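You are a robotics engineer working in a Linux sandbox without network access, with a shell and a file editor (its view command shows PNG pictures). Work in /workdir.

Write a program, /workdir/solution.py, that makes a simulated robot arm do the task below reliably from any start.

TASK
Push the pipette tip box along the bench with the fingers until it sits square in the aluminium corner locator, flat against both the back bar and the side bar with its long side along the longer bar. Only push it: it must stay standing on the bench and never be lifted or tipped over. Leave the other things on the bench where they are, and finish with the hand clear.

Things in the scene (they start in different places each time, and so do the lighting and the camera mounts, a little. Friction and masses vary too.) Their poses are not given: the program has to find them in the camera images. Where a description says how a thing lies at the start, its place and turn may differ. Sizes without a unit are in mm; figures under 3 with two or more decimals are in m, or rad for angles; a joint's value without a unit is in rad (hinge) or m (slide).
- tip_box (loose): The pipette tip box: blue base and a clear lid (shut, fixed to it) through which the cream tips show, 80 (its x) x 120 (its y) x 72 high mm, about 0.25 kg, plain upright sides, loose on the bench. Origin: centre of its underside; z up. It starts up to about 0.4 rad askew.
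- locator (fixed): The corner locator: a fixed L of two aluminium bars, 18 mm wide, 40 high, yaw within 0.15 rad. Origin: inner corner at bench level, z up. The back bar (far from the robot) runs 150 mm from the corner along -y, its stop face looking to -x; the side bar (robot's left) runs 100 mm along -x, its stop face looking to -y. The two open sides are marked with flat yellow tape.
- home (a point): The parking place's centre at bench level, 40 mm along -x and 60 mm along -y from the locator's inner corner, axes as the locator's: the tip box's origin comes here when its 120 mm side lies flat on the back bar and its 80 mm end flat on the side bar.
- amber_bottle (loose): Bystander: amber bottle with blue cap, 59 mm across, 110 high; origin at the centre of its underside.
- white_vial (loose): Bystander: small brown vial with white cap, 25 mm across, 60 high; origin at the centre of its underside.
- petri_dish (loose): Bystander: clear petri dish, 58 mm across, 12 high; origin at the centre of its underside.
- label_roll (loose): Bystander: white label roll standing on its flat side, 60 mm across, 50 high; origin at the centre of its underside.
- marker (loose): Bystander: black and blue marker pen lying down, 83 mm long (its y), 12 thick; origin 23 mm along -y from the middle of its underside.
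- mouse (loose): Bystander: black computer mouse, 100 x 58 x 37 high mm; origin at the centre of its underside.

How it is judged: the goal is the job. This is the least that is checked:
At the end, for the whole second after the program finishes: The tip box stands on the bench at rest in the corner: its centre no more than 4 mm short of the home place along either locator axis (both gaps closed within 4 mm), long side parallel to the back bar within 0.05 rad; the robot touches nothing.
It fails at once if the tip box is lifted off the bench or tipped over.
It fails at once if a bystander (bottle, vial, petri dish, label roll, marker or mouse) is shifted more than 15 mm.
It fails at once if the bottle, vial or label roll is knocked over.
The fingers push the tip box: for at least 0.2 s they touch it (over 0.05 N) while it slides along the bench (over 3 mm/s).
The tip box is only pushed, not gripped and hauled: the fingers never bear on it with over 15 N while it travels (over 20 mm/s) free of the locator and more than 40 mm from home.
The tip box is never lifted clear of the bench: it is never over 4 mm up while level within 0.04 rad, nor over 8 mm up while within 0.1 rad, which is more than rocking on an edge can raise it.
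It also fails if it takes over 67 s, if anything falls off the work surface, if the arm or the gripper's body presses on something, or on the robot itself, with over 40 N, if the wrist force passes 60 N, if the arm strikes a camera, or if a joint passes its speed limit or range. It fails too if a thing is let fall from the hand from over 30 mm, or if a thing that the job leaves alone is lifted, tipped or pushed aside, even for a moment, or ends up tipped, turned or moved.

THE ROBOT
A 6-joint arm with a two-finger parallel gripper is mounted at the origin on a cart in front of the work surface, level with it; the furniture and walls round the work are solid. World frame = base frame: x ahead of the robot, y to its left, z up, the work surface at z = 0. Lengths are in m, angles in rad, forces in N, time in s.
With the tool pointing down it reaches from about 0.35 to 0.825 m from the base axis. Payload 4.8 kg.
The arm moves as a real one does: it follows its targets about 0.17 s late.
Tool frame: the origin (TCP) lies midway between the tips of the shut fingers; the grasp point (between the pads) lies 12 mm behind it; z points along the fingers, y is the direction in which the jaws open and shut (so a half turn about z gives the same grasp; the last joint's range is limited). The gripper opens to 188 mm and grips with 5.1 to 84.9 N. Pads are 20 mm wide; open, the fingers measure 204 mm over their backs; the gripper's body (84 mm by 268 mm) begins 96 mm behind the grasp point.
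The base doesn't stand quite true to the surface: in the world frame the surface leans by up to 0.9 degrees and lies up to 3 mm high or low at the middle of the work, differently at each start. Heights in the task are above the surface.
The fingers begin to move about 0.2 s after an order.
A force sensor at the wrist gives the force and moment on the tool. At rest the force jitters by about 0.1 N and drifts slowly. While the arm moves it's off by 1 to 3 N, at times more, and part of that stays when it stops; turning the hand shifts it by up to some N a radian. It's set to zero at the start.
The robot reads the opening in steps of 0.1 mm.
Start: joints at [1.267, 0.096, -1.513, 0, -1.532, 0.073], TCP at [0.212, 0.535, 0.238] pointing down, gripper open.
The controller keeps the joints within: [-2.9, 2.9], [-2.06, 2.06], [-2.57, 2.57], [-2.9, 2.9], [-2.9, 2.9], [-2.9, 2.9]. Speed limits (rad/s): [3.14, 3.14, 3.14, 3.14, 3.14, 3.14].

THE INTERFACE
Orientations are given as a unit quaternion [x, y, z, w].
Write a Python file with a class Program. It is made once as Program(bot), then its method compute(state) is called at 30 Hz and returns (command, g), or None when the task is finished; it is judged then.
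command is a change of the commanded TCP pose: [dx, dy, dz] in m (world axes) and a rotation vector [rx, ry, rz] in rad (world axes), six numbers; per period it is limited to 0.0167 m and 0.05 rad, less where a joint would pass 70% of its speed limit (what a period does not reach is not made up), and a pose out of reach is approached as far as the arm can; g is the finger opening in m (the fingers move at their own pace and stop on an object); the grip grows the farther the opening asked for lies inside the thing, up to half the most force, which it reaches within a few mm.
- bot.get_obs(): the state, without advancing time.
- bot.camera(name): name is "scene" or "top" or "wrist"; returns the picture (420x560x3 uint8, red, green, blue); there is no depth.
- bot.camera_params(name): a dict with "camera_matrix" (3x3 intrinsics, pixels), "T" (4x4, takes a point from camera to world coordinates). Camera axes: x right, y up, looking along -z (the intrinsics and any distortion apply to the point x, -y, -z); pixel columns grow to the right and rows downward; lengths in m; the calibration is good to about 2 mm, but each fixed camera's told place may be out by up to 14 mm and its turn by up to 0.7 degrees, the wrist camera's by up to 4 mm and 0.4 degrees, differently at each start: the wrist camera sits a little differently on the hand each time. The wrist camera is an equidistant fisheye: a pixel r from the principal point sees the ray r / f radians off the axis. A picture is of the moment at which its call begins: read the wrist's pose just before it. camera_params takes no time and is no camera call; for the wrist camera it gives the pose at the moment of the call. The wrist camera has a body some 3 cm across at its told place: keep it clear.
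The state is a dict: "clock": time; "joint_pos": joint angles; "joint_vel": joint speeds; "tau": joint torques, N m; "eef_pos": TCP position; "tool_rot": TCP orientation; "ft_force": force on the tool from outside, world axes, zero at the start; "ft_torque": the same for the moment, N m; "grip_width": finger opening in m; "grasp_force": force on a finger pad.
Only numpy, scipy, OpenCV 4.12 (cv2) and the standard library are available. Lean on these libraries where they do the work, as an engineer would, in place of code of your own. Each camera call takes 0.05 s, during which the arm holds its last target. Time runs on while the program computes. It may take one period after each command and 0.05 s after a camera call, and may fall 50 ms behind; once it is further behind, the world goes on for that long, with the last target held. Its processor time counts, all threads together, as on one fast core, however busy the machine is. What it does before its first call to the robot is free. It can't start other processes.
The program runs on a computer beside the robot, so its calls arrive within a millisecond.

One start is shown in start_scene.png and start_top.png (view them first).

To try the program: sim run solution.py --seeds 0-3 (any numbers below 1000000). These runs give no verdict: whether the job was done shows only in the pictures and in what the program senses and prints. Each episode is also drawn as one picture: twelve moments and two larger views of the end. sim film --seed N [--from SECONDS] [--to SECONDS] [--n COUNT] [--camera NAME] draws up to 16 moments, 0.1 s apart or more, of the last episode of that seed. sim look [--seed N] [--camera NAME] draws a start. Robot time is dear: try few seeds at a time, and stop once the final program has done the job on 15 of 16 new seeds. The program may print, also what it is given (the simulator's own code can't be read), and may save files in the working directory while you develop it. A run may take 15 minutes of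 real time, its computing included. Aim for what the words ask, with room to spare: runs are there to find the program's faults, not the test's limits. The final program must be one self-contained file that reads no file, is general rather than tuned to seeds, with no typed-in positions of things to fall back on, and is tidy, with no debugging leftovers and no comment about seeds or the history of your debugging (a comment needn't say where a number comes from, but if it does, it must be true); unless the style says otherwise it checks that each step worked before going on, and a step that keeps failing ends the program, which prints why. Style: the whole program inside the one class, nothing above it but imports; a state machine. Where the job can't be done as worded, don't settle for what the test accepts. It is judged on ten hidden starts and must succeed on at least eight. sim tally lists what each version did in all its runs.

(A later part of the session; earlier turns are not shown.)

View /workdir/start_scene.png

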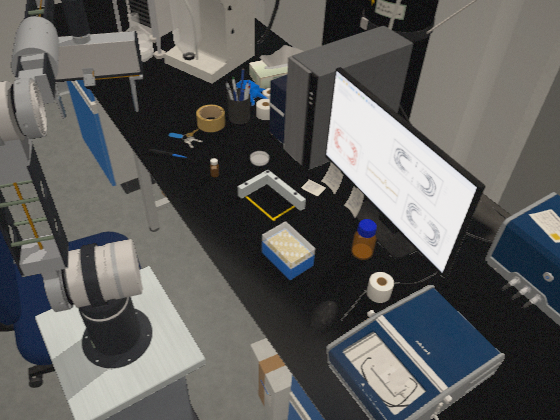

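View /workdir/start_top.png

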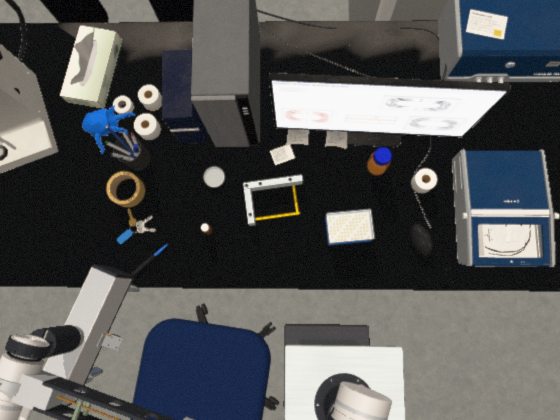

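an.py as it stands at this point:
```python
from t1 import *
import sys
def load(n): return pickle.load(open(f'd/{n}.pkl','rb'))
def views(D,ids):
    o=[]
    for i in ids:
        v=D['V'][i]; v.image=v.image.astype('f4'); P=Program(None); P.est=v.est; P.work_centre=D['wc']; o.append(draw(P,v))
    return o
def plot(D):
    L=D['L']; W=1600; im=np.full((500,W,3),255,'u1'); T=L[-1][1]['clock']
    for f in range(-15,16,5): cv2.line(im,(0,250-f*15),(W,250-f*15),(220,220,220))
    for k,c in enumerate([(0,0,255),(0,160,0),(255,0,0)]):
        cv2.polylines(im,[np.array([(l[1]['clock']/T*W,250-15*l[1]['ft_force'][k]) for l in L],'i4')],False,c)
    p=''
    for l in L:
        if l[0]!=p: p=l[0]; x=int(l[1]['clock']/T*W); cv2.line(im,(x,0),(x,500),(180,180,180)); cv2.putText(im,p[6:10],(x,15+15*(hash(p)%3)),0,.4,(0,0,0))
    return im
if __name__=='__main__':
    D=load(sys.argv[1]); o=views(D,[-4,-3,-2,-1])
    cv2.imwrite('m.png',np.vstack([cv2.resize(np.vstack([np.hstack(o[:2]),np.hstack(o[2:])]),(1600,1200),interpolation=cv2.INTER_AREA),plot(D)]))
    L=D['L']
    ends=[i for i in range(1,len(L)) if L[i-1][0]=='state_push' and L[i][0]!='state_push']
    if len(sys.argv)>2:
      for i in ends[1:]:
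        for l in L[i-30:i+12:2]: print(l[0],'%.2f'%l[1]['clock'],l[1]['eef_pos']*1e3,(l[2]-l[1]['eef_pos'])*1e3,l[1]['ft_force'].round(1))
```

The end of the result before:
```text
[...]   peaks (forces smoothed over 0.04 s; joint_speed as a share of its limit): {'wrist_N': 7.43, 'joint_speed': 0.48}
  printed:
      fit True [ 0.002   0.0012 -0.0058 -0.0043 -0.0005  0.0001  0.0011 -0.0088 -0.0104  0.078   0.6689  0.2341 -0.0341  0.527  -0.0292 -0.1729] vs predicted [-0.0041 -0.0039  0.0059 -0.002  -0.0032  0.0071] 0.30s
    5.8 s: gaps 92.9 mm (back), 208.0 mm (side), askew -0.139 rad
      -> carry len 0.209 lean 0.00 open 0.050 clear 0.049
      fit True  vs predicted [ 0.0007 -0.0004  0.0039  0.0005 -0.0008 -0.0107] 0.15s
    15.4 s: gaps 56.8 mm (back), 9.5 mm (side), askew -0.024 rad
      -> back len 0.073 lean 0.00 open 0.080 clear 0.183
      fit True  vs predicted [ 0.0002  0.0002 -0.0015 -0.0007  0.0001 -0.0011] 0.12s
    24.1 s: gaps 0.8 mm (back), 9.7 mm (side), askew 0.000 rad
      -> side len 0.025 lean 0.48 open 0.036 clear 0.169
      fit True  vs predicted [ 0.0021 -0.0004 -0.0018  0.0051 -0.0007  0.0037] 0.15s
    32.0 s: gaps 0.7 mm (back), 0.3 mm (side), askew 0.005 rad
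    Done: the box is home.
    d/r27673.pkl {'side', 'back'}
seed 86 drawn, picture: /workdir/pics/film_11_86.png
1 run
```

```bash
cd /workdir; python3 - <<'E'
from an import *
D=load('r28068');E=load('r27673')
o=views(D,[1,2,3,-1])+views(E,[1,2,3,-1])
cv2.imwrite('m.png',cv2.resize(np.vstack([np.hstack(o[i:i+2]) for i in (0,2,4,6)]),None,fx=.6,fy=.6,interpolation=cv2.INTER_AREA))
cv2.imwrite('m2.png',np.vstack([plot(D),plot(E)]))
E
```

View /workdir/m.png

View /workdir/m2.png

View /workdir/pics/film_11_86.png

```text
[('box', np.int64(136), 136, 0.28), ('locator', np.int64(98), 98, 0.2), ('locator', np.int64(62), 62, 0.16)]
[('box', np.int64(136), 136, 0.14), ('locator', np.int64(0), 0, 0), ('locator', np.int64(0), 0, 0)]
[('box', np.int64(136), 136, 0.22), ('locator', np.int64(0), 0, 0), ('locator', np.int64(0), 0, 0)]
[('box', np.int64(44), 44, 0.06), ('locator', np.int64(59), 59, 0.19), ('locator', np.int64(38), 38, 0.21)]
[('box', np.int64(124), 124, 0.22), ('locator', np.int64(93), 72, 0.45), ('locator', np.int64(62), 62, 0.13)]
[('box', np.int64(136), 136, 0.14), ('locator', np.int64(55), 47, 0.31), ('locator', np.int64(0), 0, 0)]
[('box', np.int64(86), 86, 0.12), ('locator', np.int64(94), 72, 0.76), ('locator', np.int64(37), 37, 0.14)]
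[('box', np.int64(58), 58, 0.29), ('locator', np.int64(23), 23, 0.17), ('locator', np.int64(40), 40, 0.23)]
```

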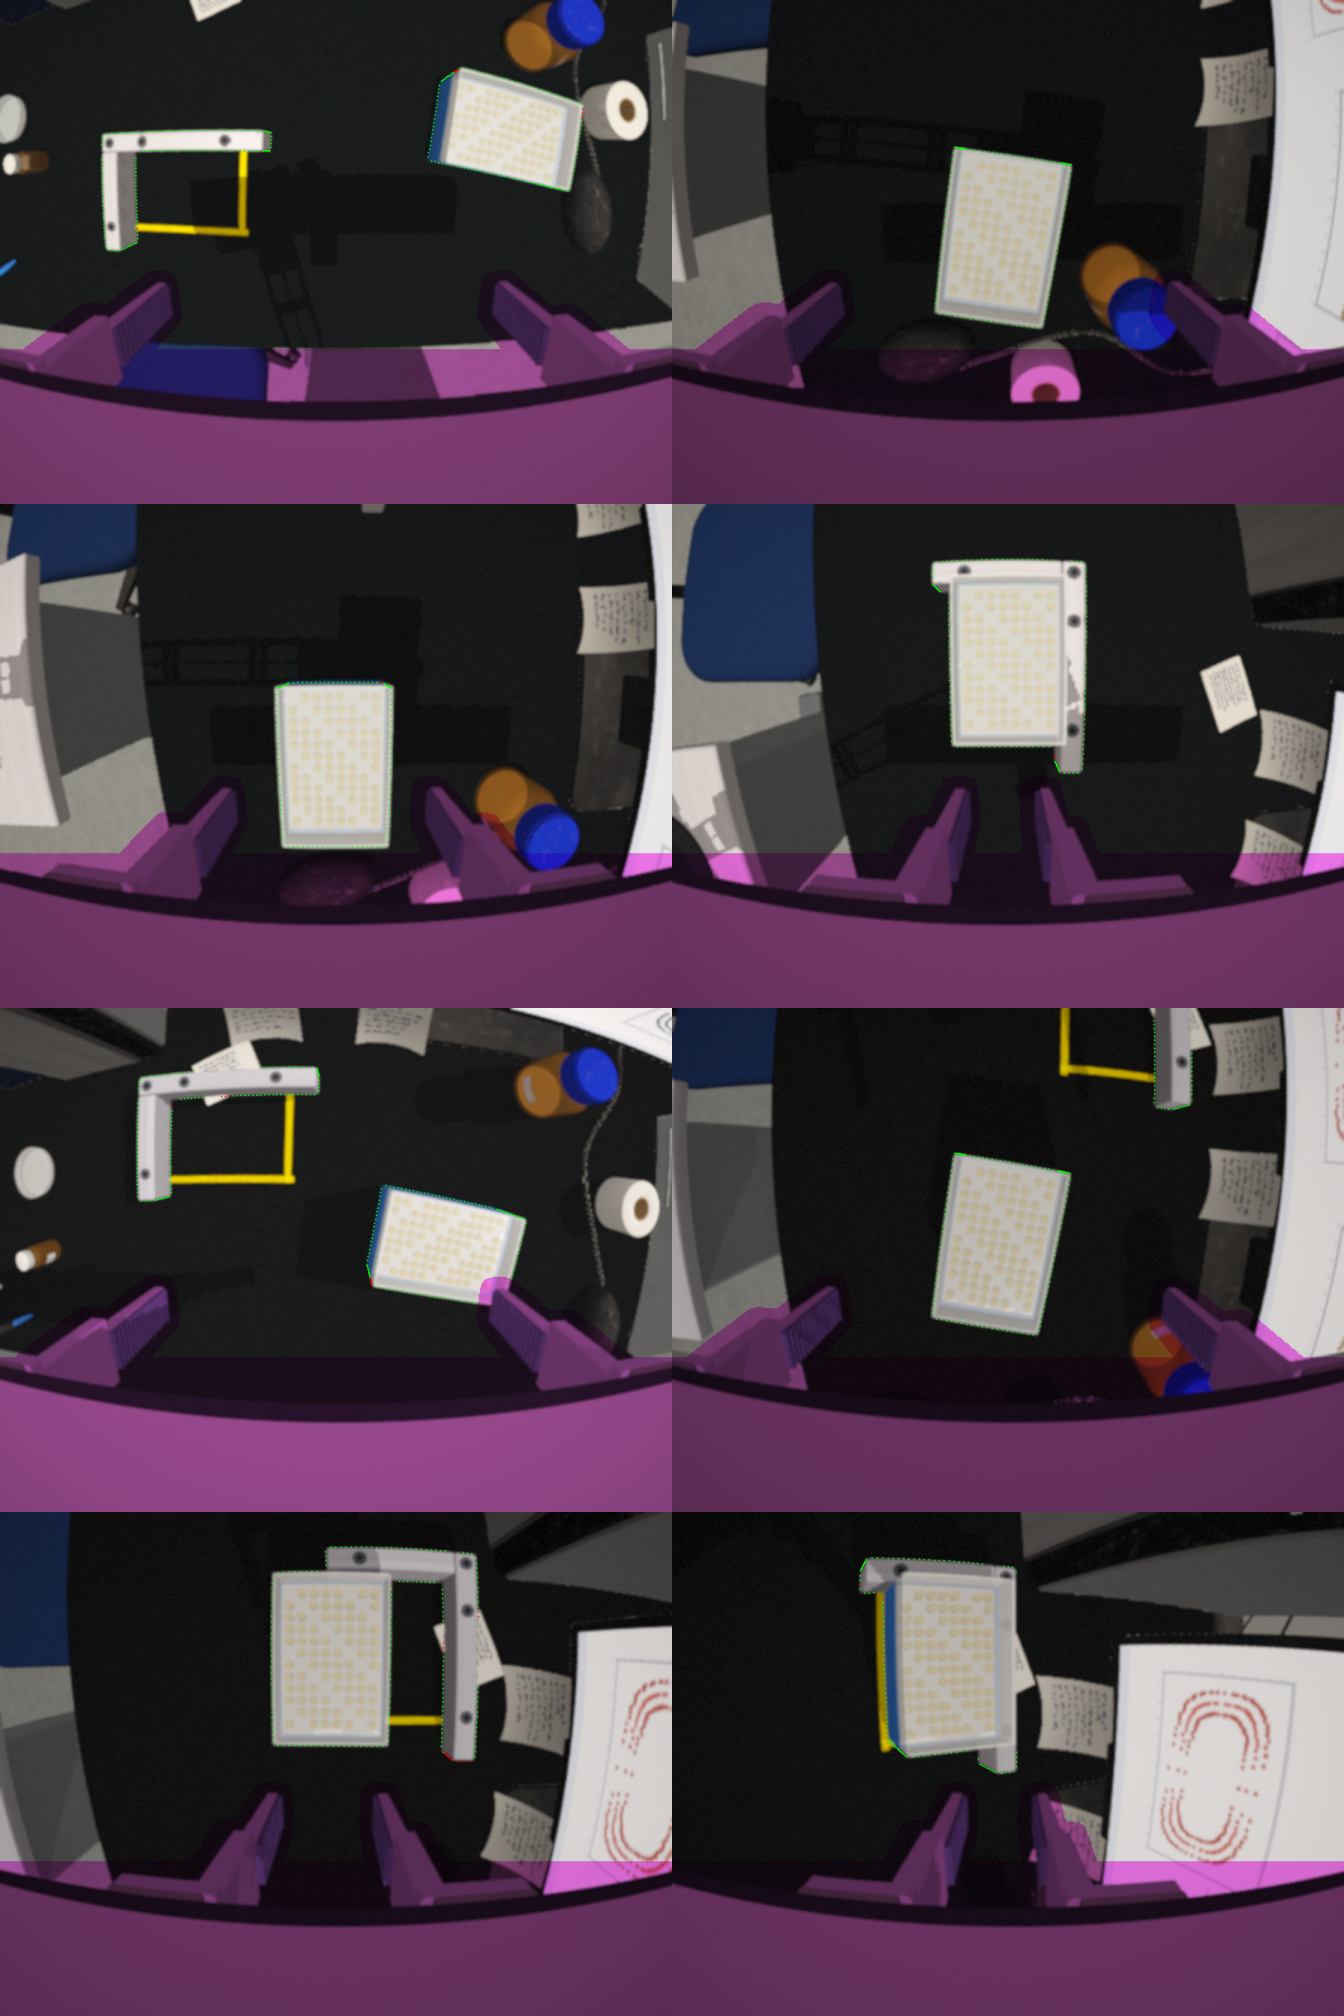

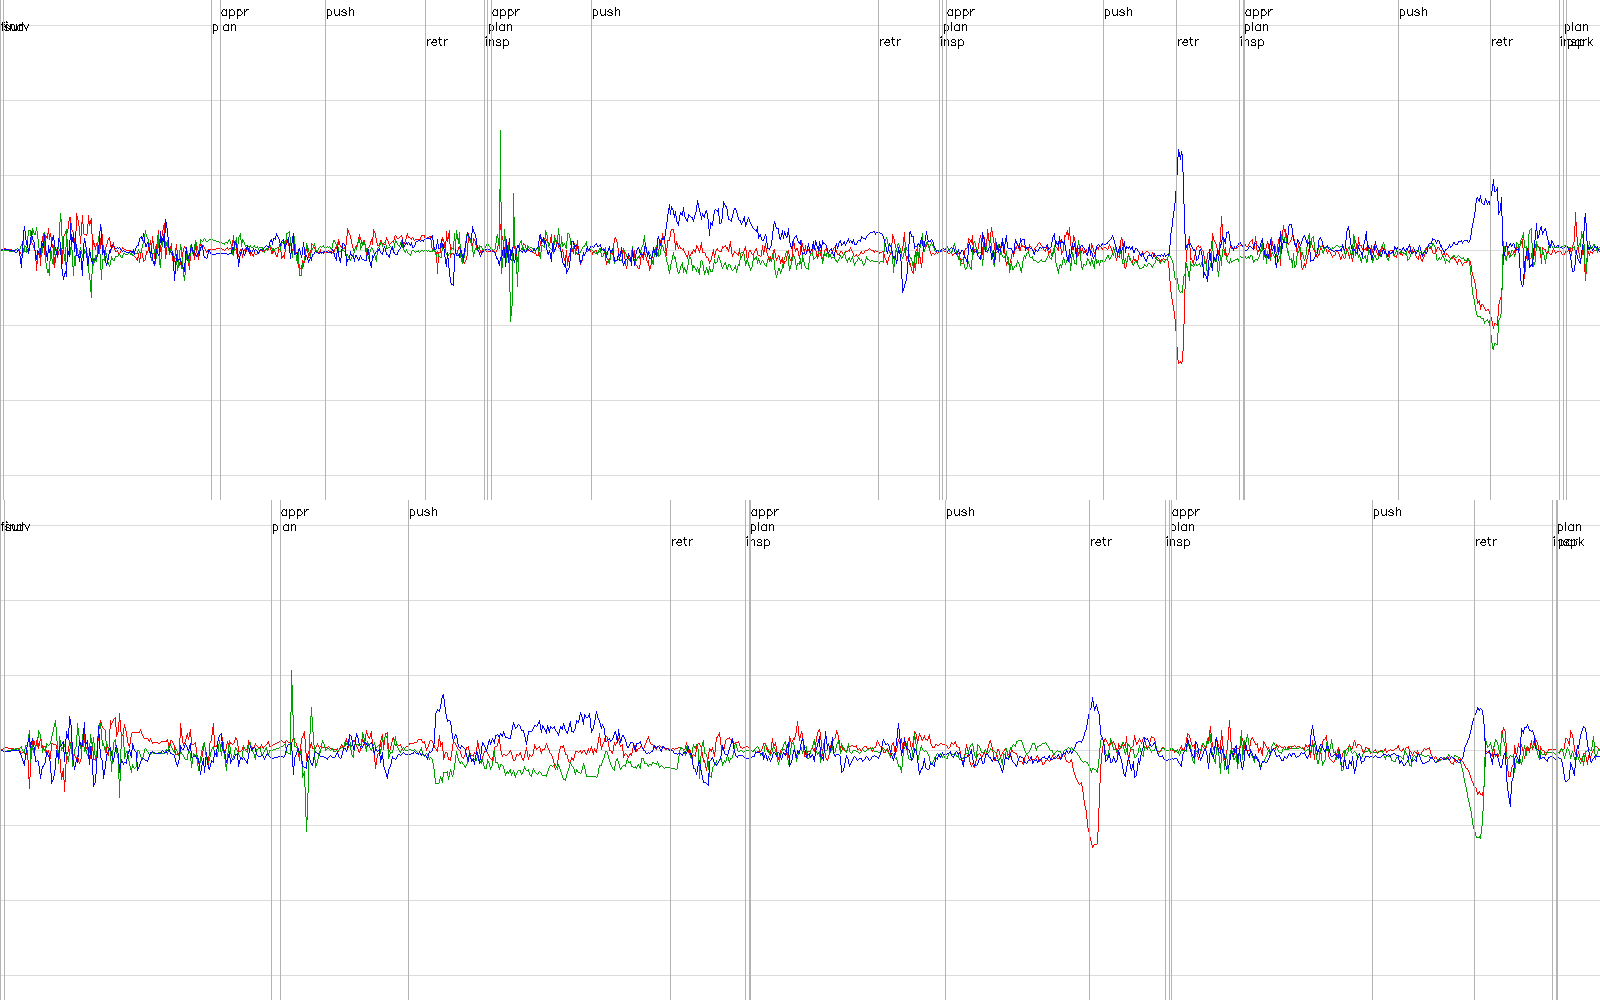

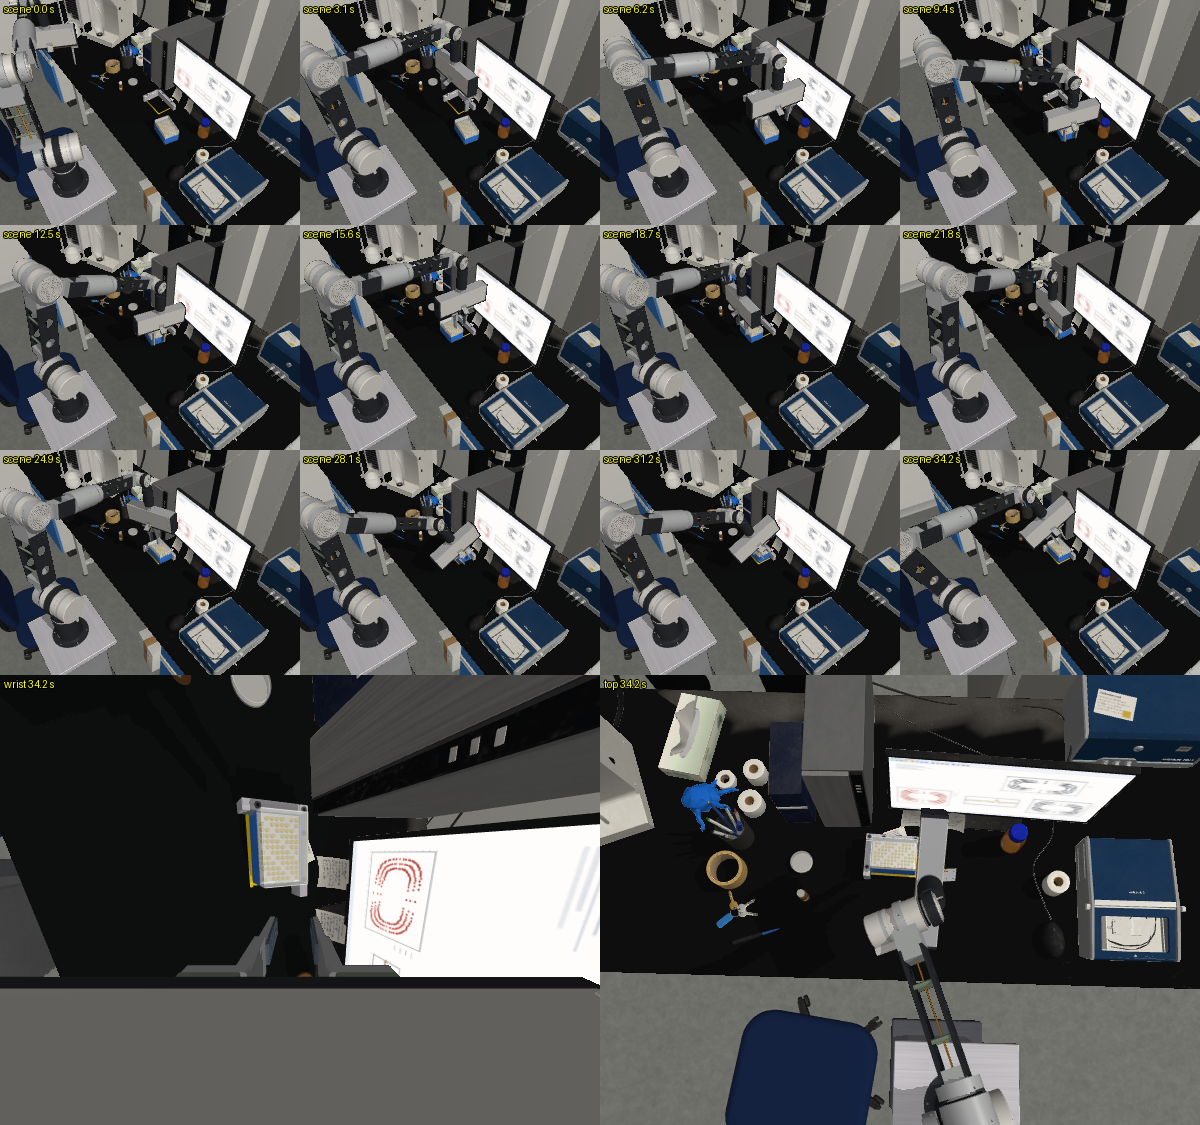

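```bash
cd /workdir; python3 - <<'E'
from an import *
D=load('r28068');E=load('r27673')
for l in D['L']:
    if 15.6<l[1]['clock']<22.5 and round(l[1]['clock']*30)%6==0: print(l[0],'%.2f'%l[1]['clock'],(l[1]['eef_pos']*1e3).round(1),round(l[2][2]*1e3,1),l[1]['ft_force'].round(1),l[1]['ft_torque'].round(2),l[1]['grasp_force'],R.from_quat(l[1]['tool_rot']).as_matrix()[:2,2])
def wr(D,i,uv):
    v=D['V'][i];T=v.T.copy();d=np.eye(4);d[:3,3]=v.est[:3];d[:3,:3]=cv2.Rodrigues(v.est[3:6])[0]
    return ray(np.array(uv)/1.2,dict(T=T@d,camera_matrix=v.K),True)
print('mon BL',tri([wr(E,3,(579,1632-1512)),wr(E,-1,(1121-672,1645-1512))]),tri([wr(E,3,(579,1632-1512)),wr(E,-1,(1121-672,1645-1512)),wr(D,-1,(1336-672,692-504))]))
for D_,i,uv in((E,2,(1287-672,1100-1008)),(D,2,(1275-672,100)),(D,2,(1256-672,300)),(E,3,(565,1760-1512))):
    o,d=wr(D_,i,uv);print('edge',o+d*(0.116-o[2])/d[2])
for uv in((487,20),(492,50)):
    o,d=wr(E,3,uv);print('pc',o+d*(0-o[2])/d[2])
E
sim film --seed 29 --from 12.6 --to 21 --n 12 --camera wrist
```

```text
mon BL [0.7322 0.1856 0.1135] [0.743  0.1874 0.1004]
edge [0.7227 0.0851 0.116 ]
edge [0.72   0.0074 0.116 ]
edge [ 0.7205 -0.1324  0.116 ]
edge [0.7229 0.1017 0.116 ]
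pc [0.7163 0.2852 0.    ]
pc [0.7186 0.2558 0.    ]
picture: /workdir/pics/part_0_29.png
```

```bash
cd /workdir; python3 - <<'E'
from an import *
D=load('r28068')
for l in D['L'][::6]:
    if 15.6<l[1]['clock']<22.5: print(l[0],'%.2f'%l[1]['clock'],(l[1]['eef_pos']*1e3).round(1),round(l[2][2]*1e3,1),l[1]['ft_force'].round(1),l[1]['ft_torque'].round(2),l[1]['grasp_force'],R.from_quat(l[1]['tool_rot']).as_matrix()[:2,2])
E
```

View /workdir/pics/part_0_29.png

```text
state_push 15.75 [ 476.5 -161.2   19.4] 21.6 [ 0.1 -0.5 -0.1] [-0.17  0.04  0.  ] 0.21116435247677146 [-0.0046  0.0001]
state_push 15.95 [ 480.  -151.1   19.9] 21.5 [-0.2 -0.7  0.2] [-0.09 -0.01 -0.01] 0.1782014081743455 [-0.0036 -0.    ]
state_push 16.15 [ 483.4 -140.7   19.9] 21.3 [-0.4 -0.6 -0.2] [-0.12 -0.   -0.  ] 0.19792459821019293 [-0.0031 -0.0002]
state_push 16.35 [ 486.5 -130.4   20. ] 21.1 [-1.  -0.7 -0.1] [-0.12  0.01 -0.  ] 0.19383317285019075 [-0.0027 -0.0004]
state_push 16.55 [ 490.  -120.    20.5] 20.9 [-0.1  1.   0. ] [-0.1   0.01 -0.01] 0.18957979120159507 [-0.0011 -0.0007]
state_push 16.75 [ 492.8 -109.3   20.8] 20.7 [-0.2 -0.9 -0.4] [-0.09  0.02 -0.02] 0.18061041364603625 [ 0.0001 -0.0002]
state_push 16.95 [495.8 -98.8  22.3] 20.5 [ 0.6 -0.3  0.3] [-0.11 -0.07 -0.  ] 0.22094512192595062 [ 0.004  -0.0007]
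state_push 17.15 [491.  -89.5  21.5] 20.4 [ 0.6 -0.9  2.2] [-0.2  -0.02  0.01] 0.8250971815141384 [ 0.0024 -0.0006]
state_push 17.35 [484.4 -80.9  21.3] 20.2 [ 0.  -0.5  2.6] [-0.21  0.02  0.03] 0.9408692736178637 [ 0.002  -0.0006]
state_push 17.55 [478.3 -72.   21.1] 20.0 [ 0.1 -1.5  2.9] [-0.21  0.04  0.04] 0.9248187901236338 [ 0.0019 -0.0005]
state_push 17.75 [473.1 -62.7  20.9] 19.8 [-0.1 -0.6  2.1] [-0.2   0.04  0.02] 0.9105360535613727 [ 0.0019 -0.0005]
state_push 17.95 [469.2 -53.   20.4] 19.6 [-0.2 -1.6  2.6] [-0.23  0.05  0.01] 1.0718779162708358 [ 0.0014 -0.0005]
state_push 18.15 [465.8 -43.2  19.6] 19.4 [-0.5 -1.2  2.7] [-0.21  0.06  0.02] 0.9899195928076665 [ 0.0002 -0.0005]
state_push 18.35 [463.4 -33.   19.2] 19.2 [-0.5 -0.6  2.6] [-0.23  0.05  0.01] 1.014325941032439 [-0.0004  0.0001]
state_push 18.55 [461.6 -23.1  18.9] 19.0 [ 0.2 -1.2  2.3] [-0.21  0.05  0.02] 0.9488284768190169 [-0.0007  0.0001]
state_push 18.75 [460.2 -13.1  18.7] 18.9 [ 0.5 -1.   2. ] [-0.23  0.04  0.01] 0.9144866624910719 [-0.0013  0.    ]
state_push 18.95 [458.9  -3.2  18.4] 18.7 [-0.4 -1.   2.1] [-0.2   0.02 -0.01] 0.8262228800322191 [-0.0021 -0.    ]
state_push 19.15 [458.    6.8  18.3] 18.5 [ 0.2 -1.   1.5] [-0.19  0.03  0.02] 0.7925058325963619 [-0.003  -0.0001]
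state_push 19.35 [457.4  16.8  18.1] 18.3 [-0.3 -0.4  1.4] [-0.21  0.06  0.01] 0.8078670192571735 [-0.0035 -0.0003]
state_push 19.55 [457.7  26.9  18. ] 18.1 [-0.4 -0.8  0.7] [-0.14  0.06  0.  ] 0.5415008430918533 [-0.0013  0.0001]
state_push 19.75 [457.4  36.8  18. ] 17.9 [-0.8 -0.5  0. ] [-0.13  0.04 -0.  ] 0.4150010020657646 [-0.0002  0.0003]
state_push 19.95 [456.6  46.6  17.1] 17.8 [-0.7 -1.9  1.4] [-0.18  0.09  0.01] 0.7608079327837913 [-0.0016 -0.0001]
state_push 20.15 [457.7  56.8  17. ] 17.6 [-0.8 -0.6  1.2] [-0.14  0.06  0.02] 0.5659083443970303 [-0.0011  0.    ]
state_push 20.35 [458.3  66.9  17. ] 17.4 [-0.2 -0.6  0.4] [-0.13  0.05  0.01] 0.4531253833556548 [-0.0009  0.0001]
state_push 20.55 [458.8  76.9  16.9] 17.2 [-0.2 -0.6  0.7] [-0.13  0.04  0.01] 0.3817242597688164 [-0.0007  0.0002]
state_push 20.75 [459.3  86.9  16.8] 17.0 [ 0.  -1.3  0.4] [-0.12  0.04 -0.01] 0.34820228363969363 [-0.0006  0.0002]
state_push 20.95 [459.7  96.9  16.6] 16.8 [ 0.1 -0.5  0.6] [-0.12  0.03  0.01] 0.3433994340230129 [-0.0005  0.0002]
state_push 21.15 [460.2 106.9  16.5] 16.7 [-0.5 -0.6  0.4] [-0.12  0.03  0.01] 0.35555552631194587 [-0.0004  0.0002]
state_push 21.35 [460.6 116.5  16.3] 16.5 [-0.2 -0.6  0.1] [-0.13  0.03 -0.01] 0.3677796206648054 [-0.0004  0.0002]
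state_push 21.55 [460.9 123.8  16.2] 16.4 [-0.4 -0.6  0.6] [-0.13  0.02  0.01] 0.39653065434322343 [-0.0004  0.0002]
state_push 21.75 [461.2 128.7  16.1] 16.4 [-0.1 -0.8  0.6] [-0.14  0.04  0.01] 0.4248426744925382 [-0.0004  0.0002]
state_push 21.95 [461.4 131.9  16.1] 16.4 [-0.4 -1.   0.4] [-0.14  0.02  0.  ] 0.4500671898313158 [-0.0004  0.0002]
state_push 22.15 [461.5 134.1  16. ] 16.3 [-0.3 -0.8  0.8] [-0.14  0.03  0.  ] 0.4717092167811643 [-0.0004  0.0002]
state_push 22.35 [461.5 135.1  16. ] 16.3 [ 0.  -0.8  1.2] [-0.14  0.03 -0.01] 0.4868393548349559 [-0.0003  0.0002]
```

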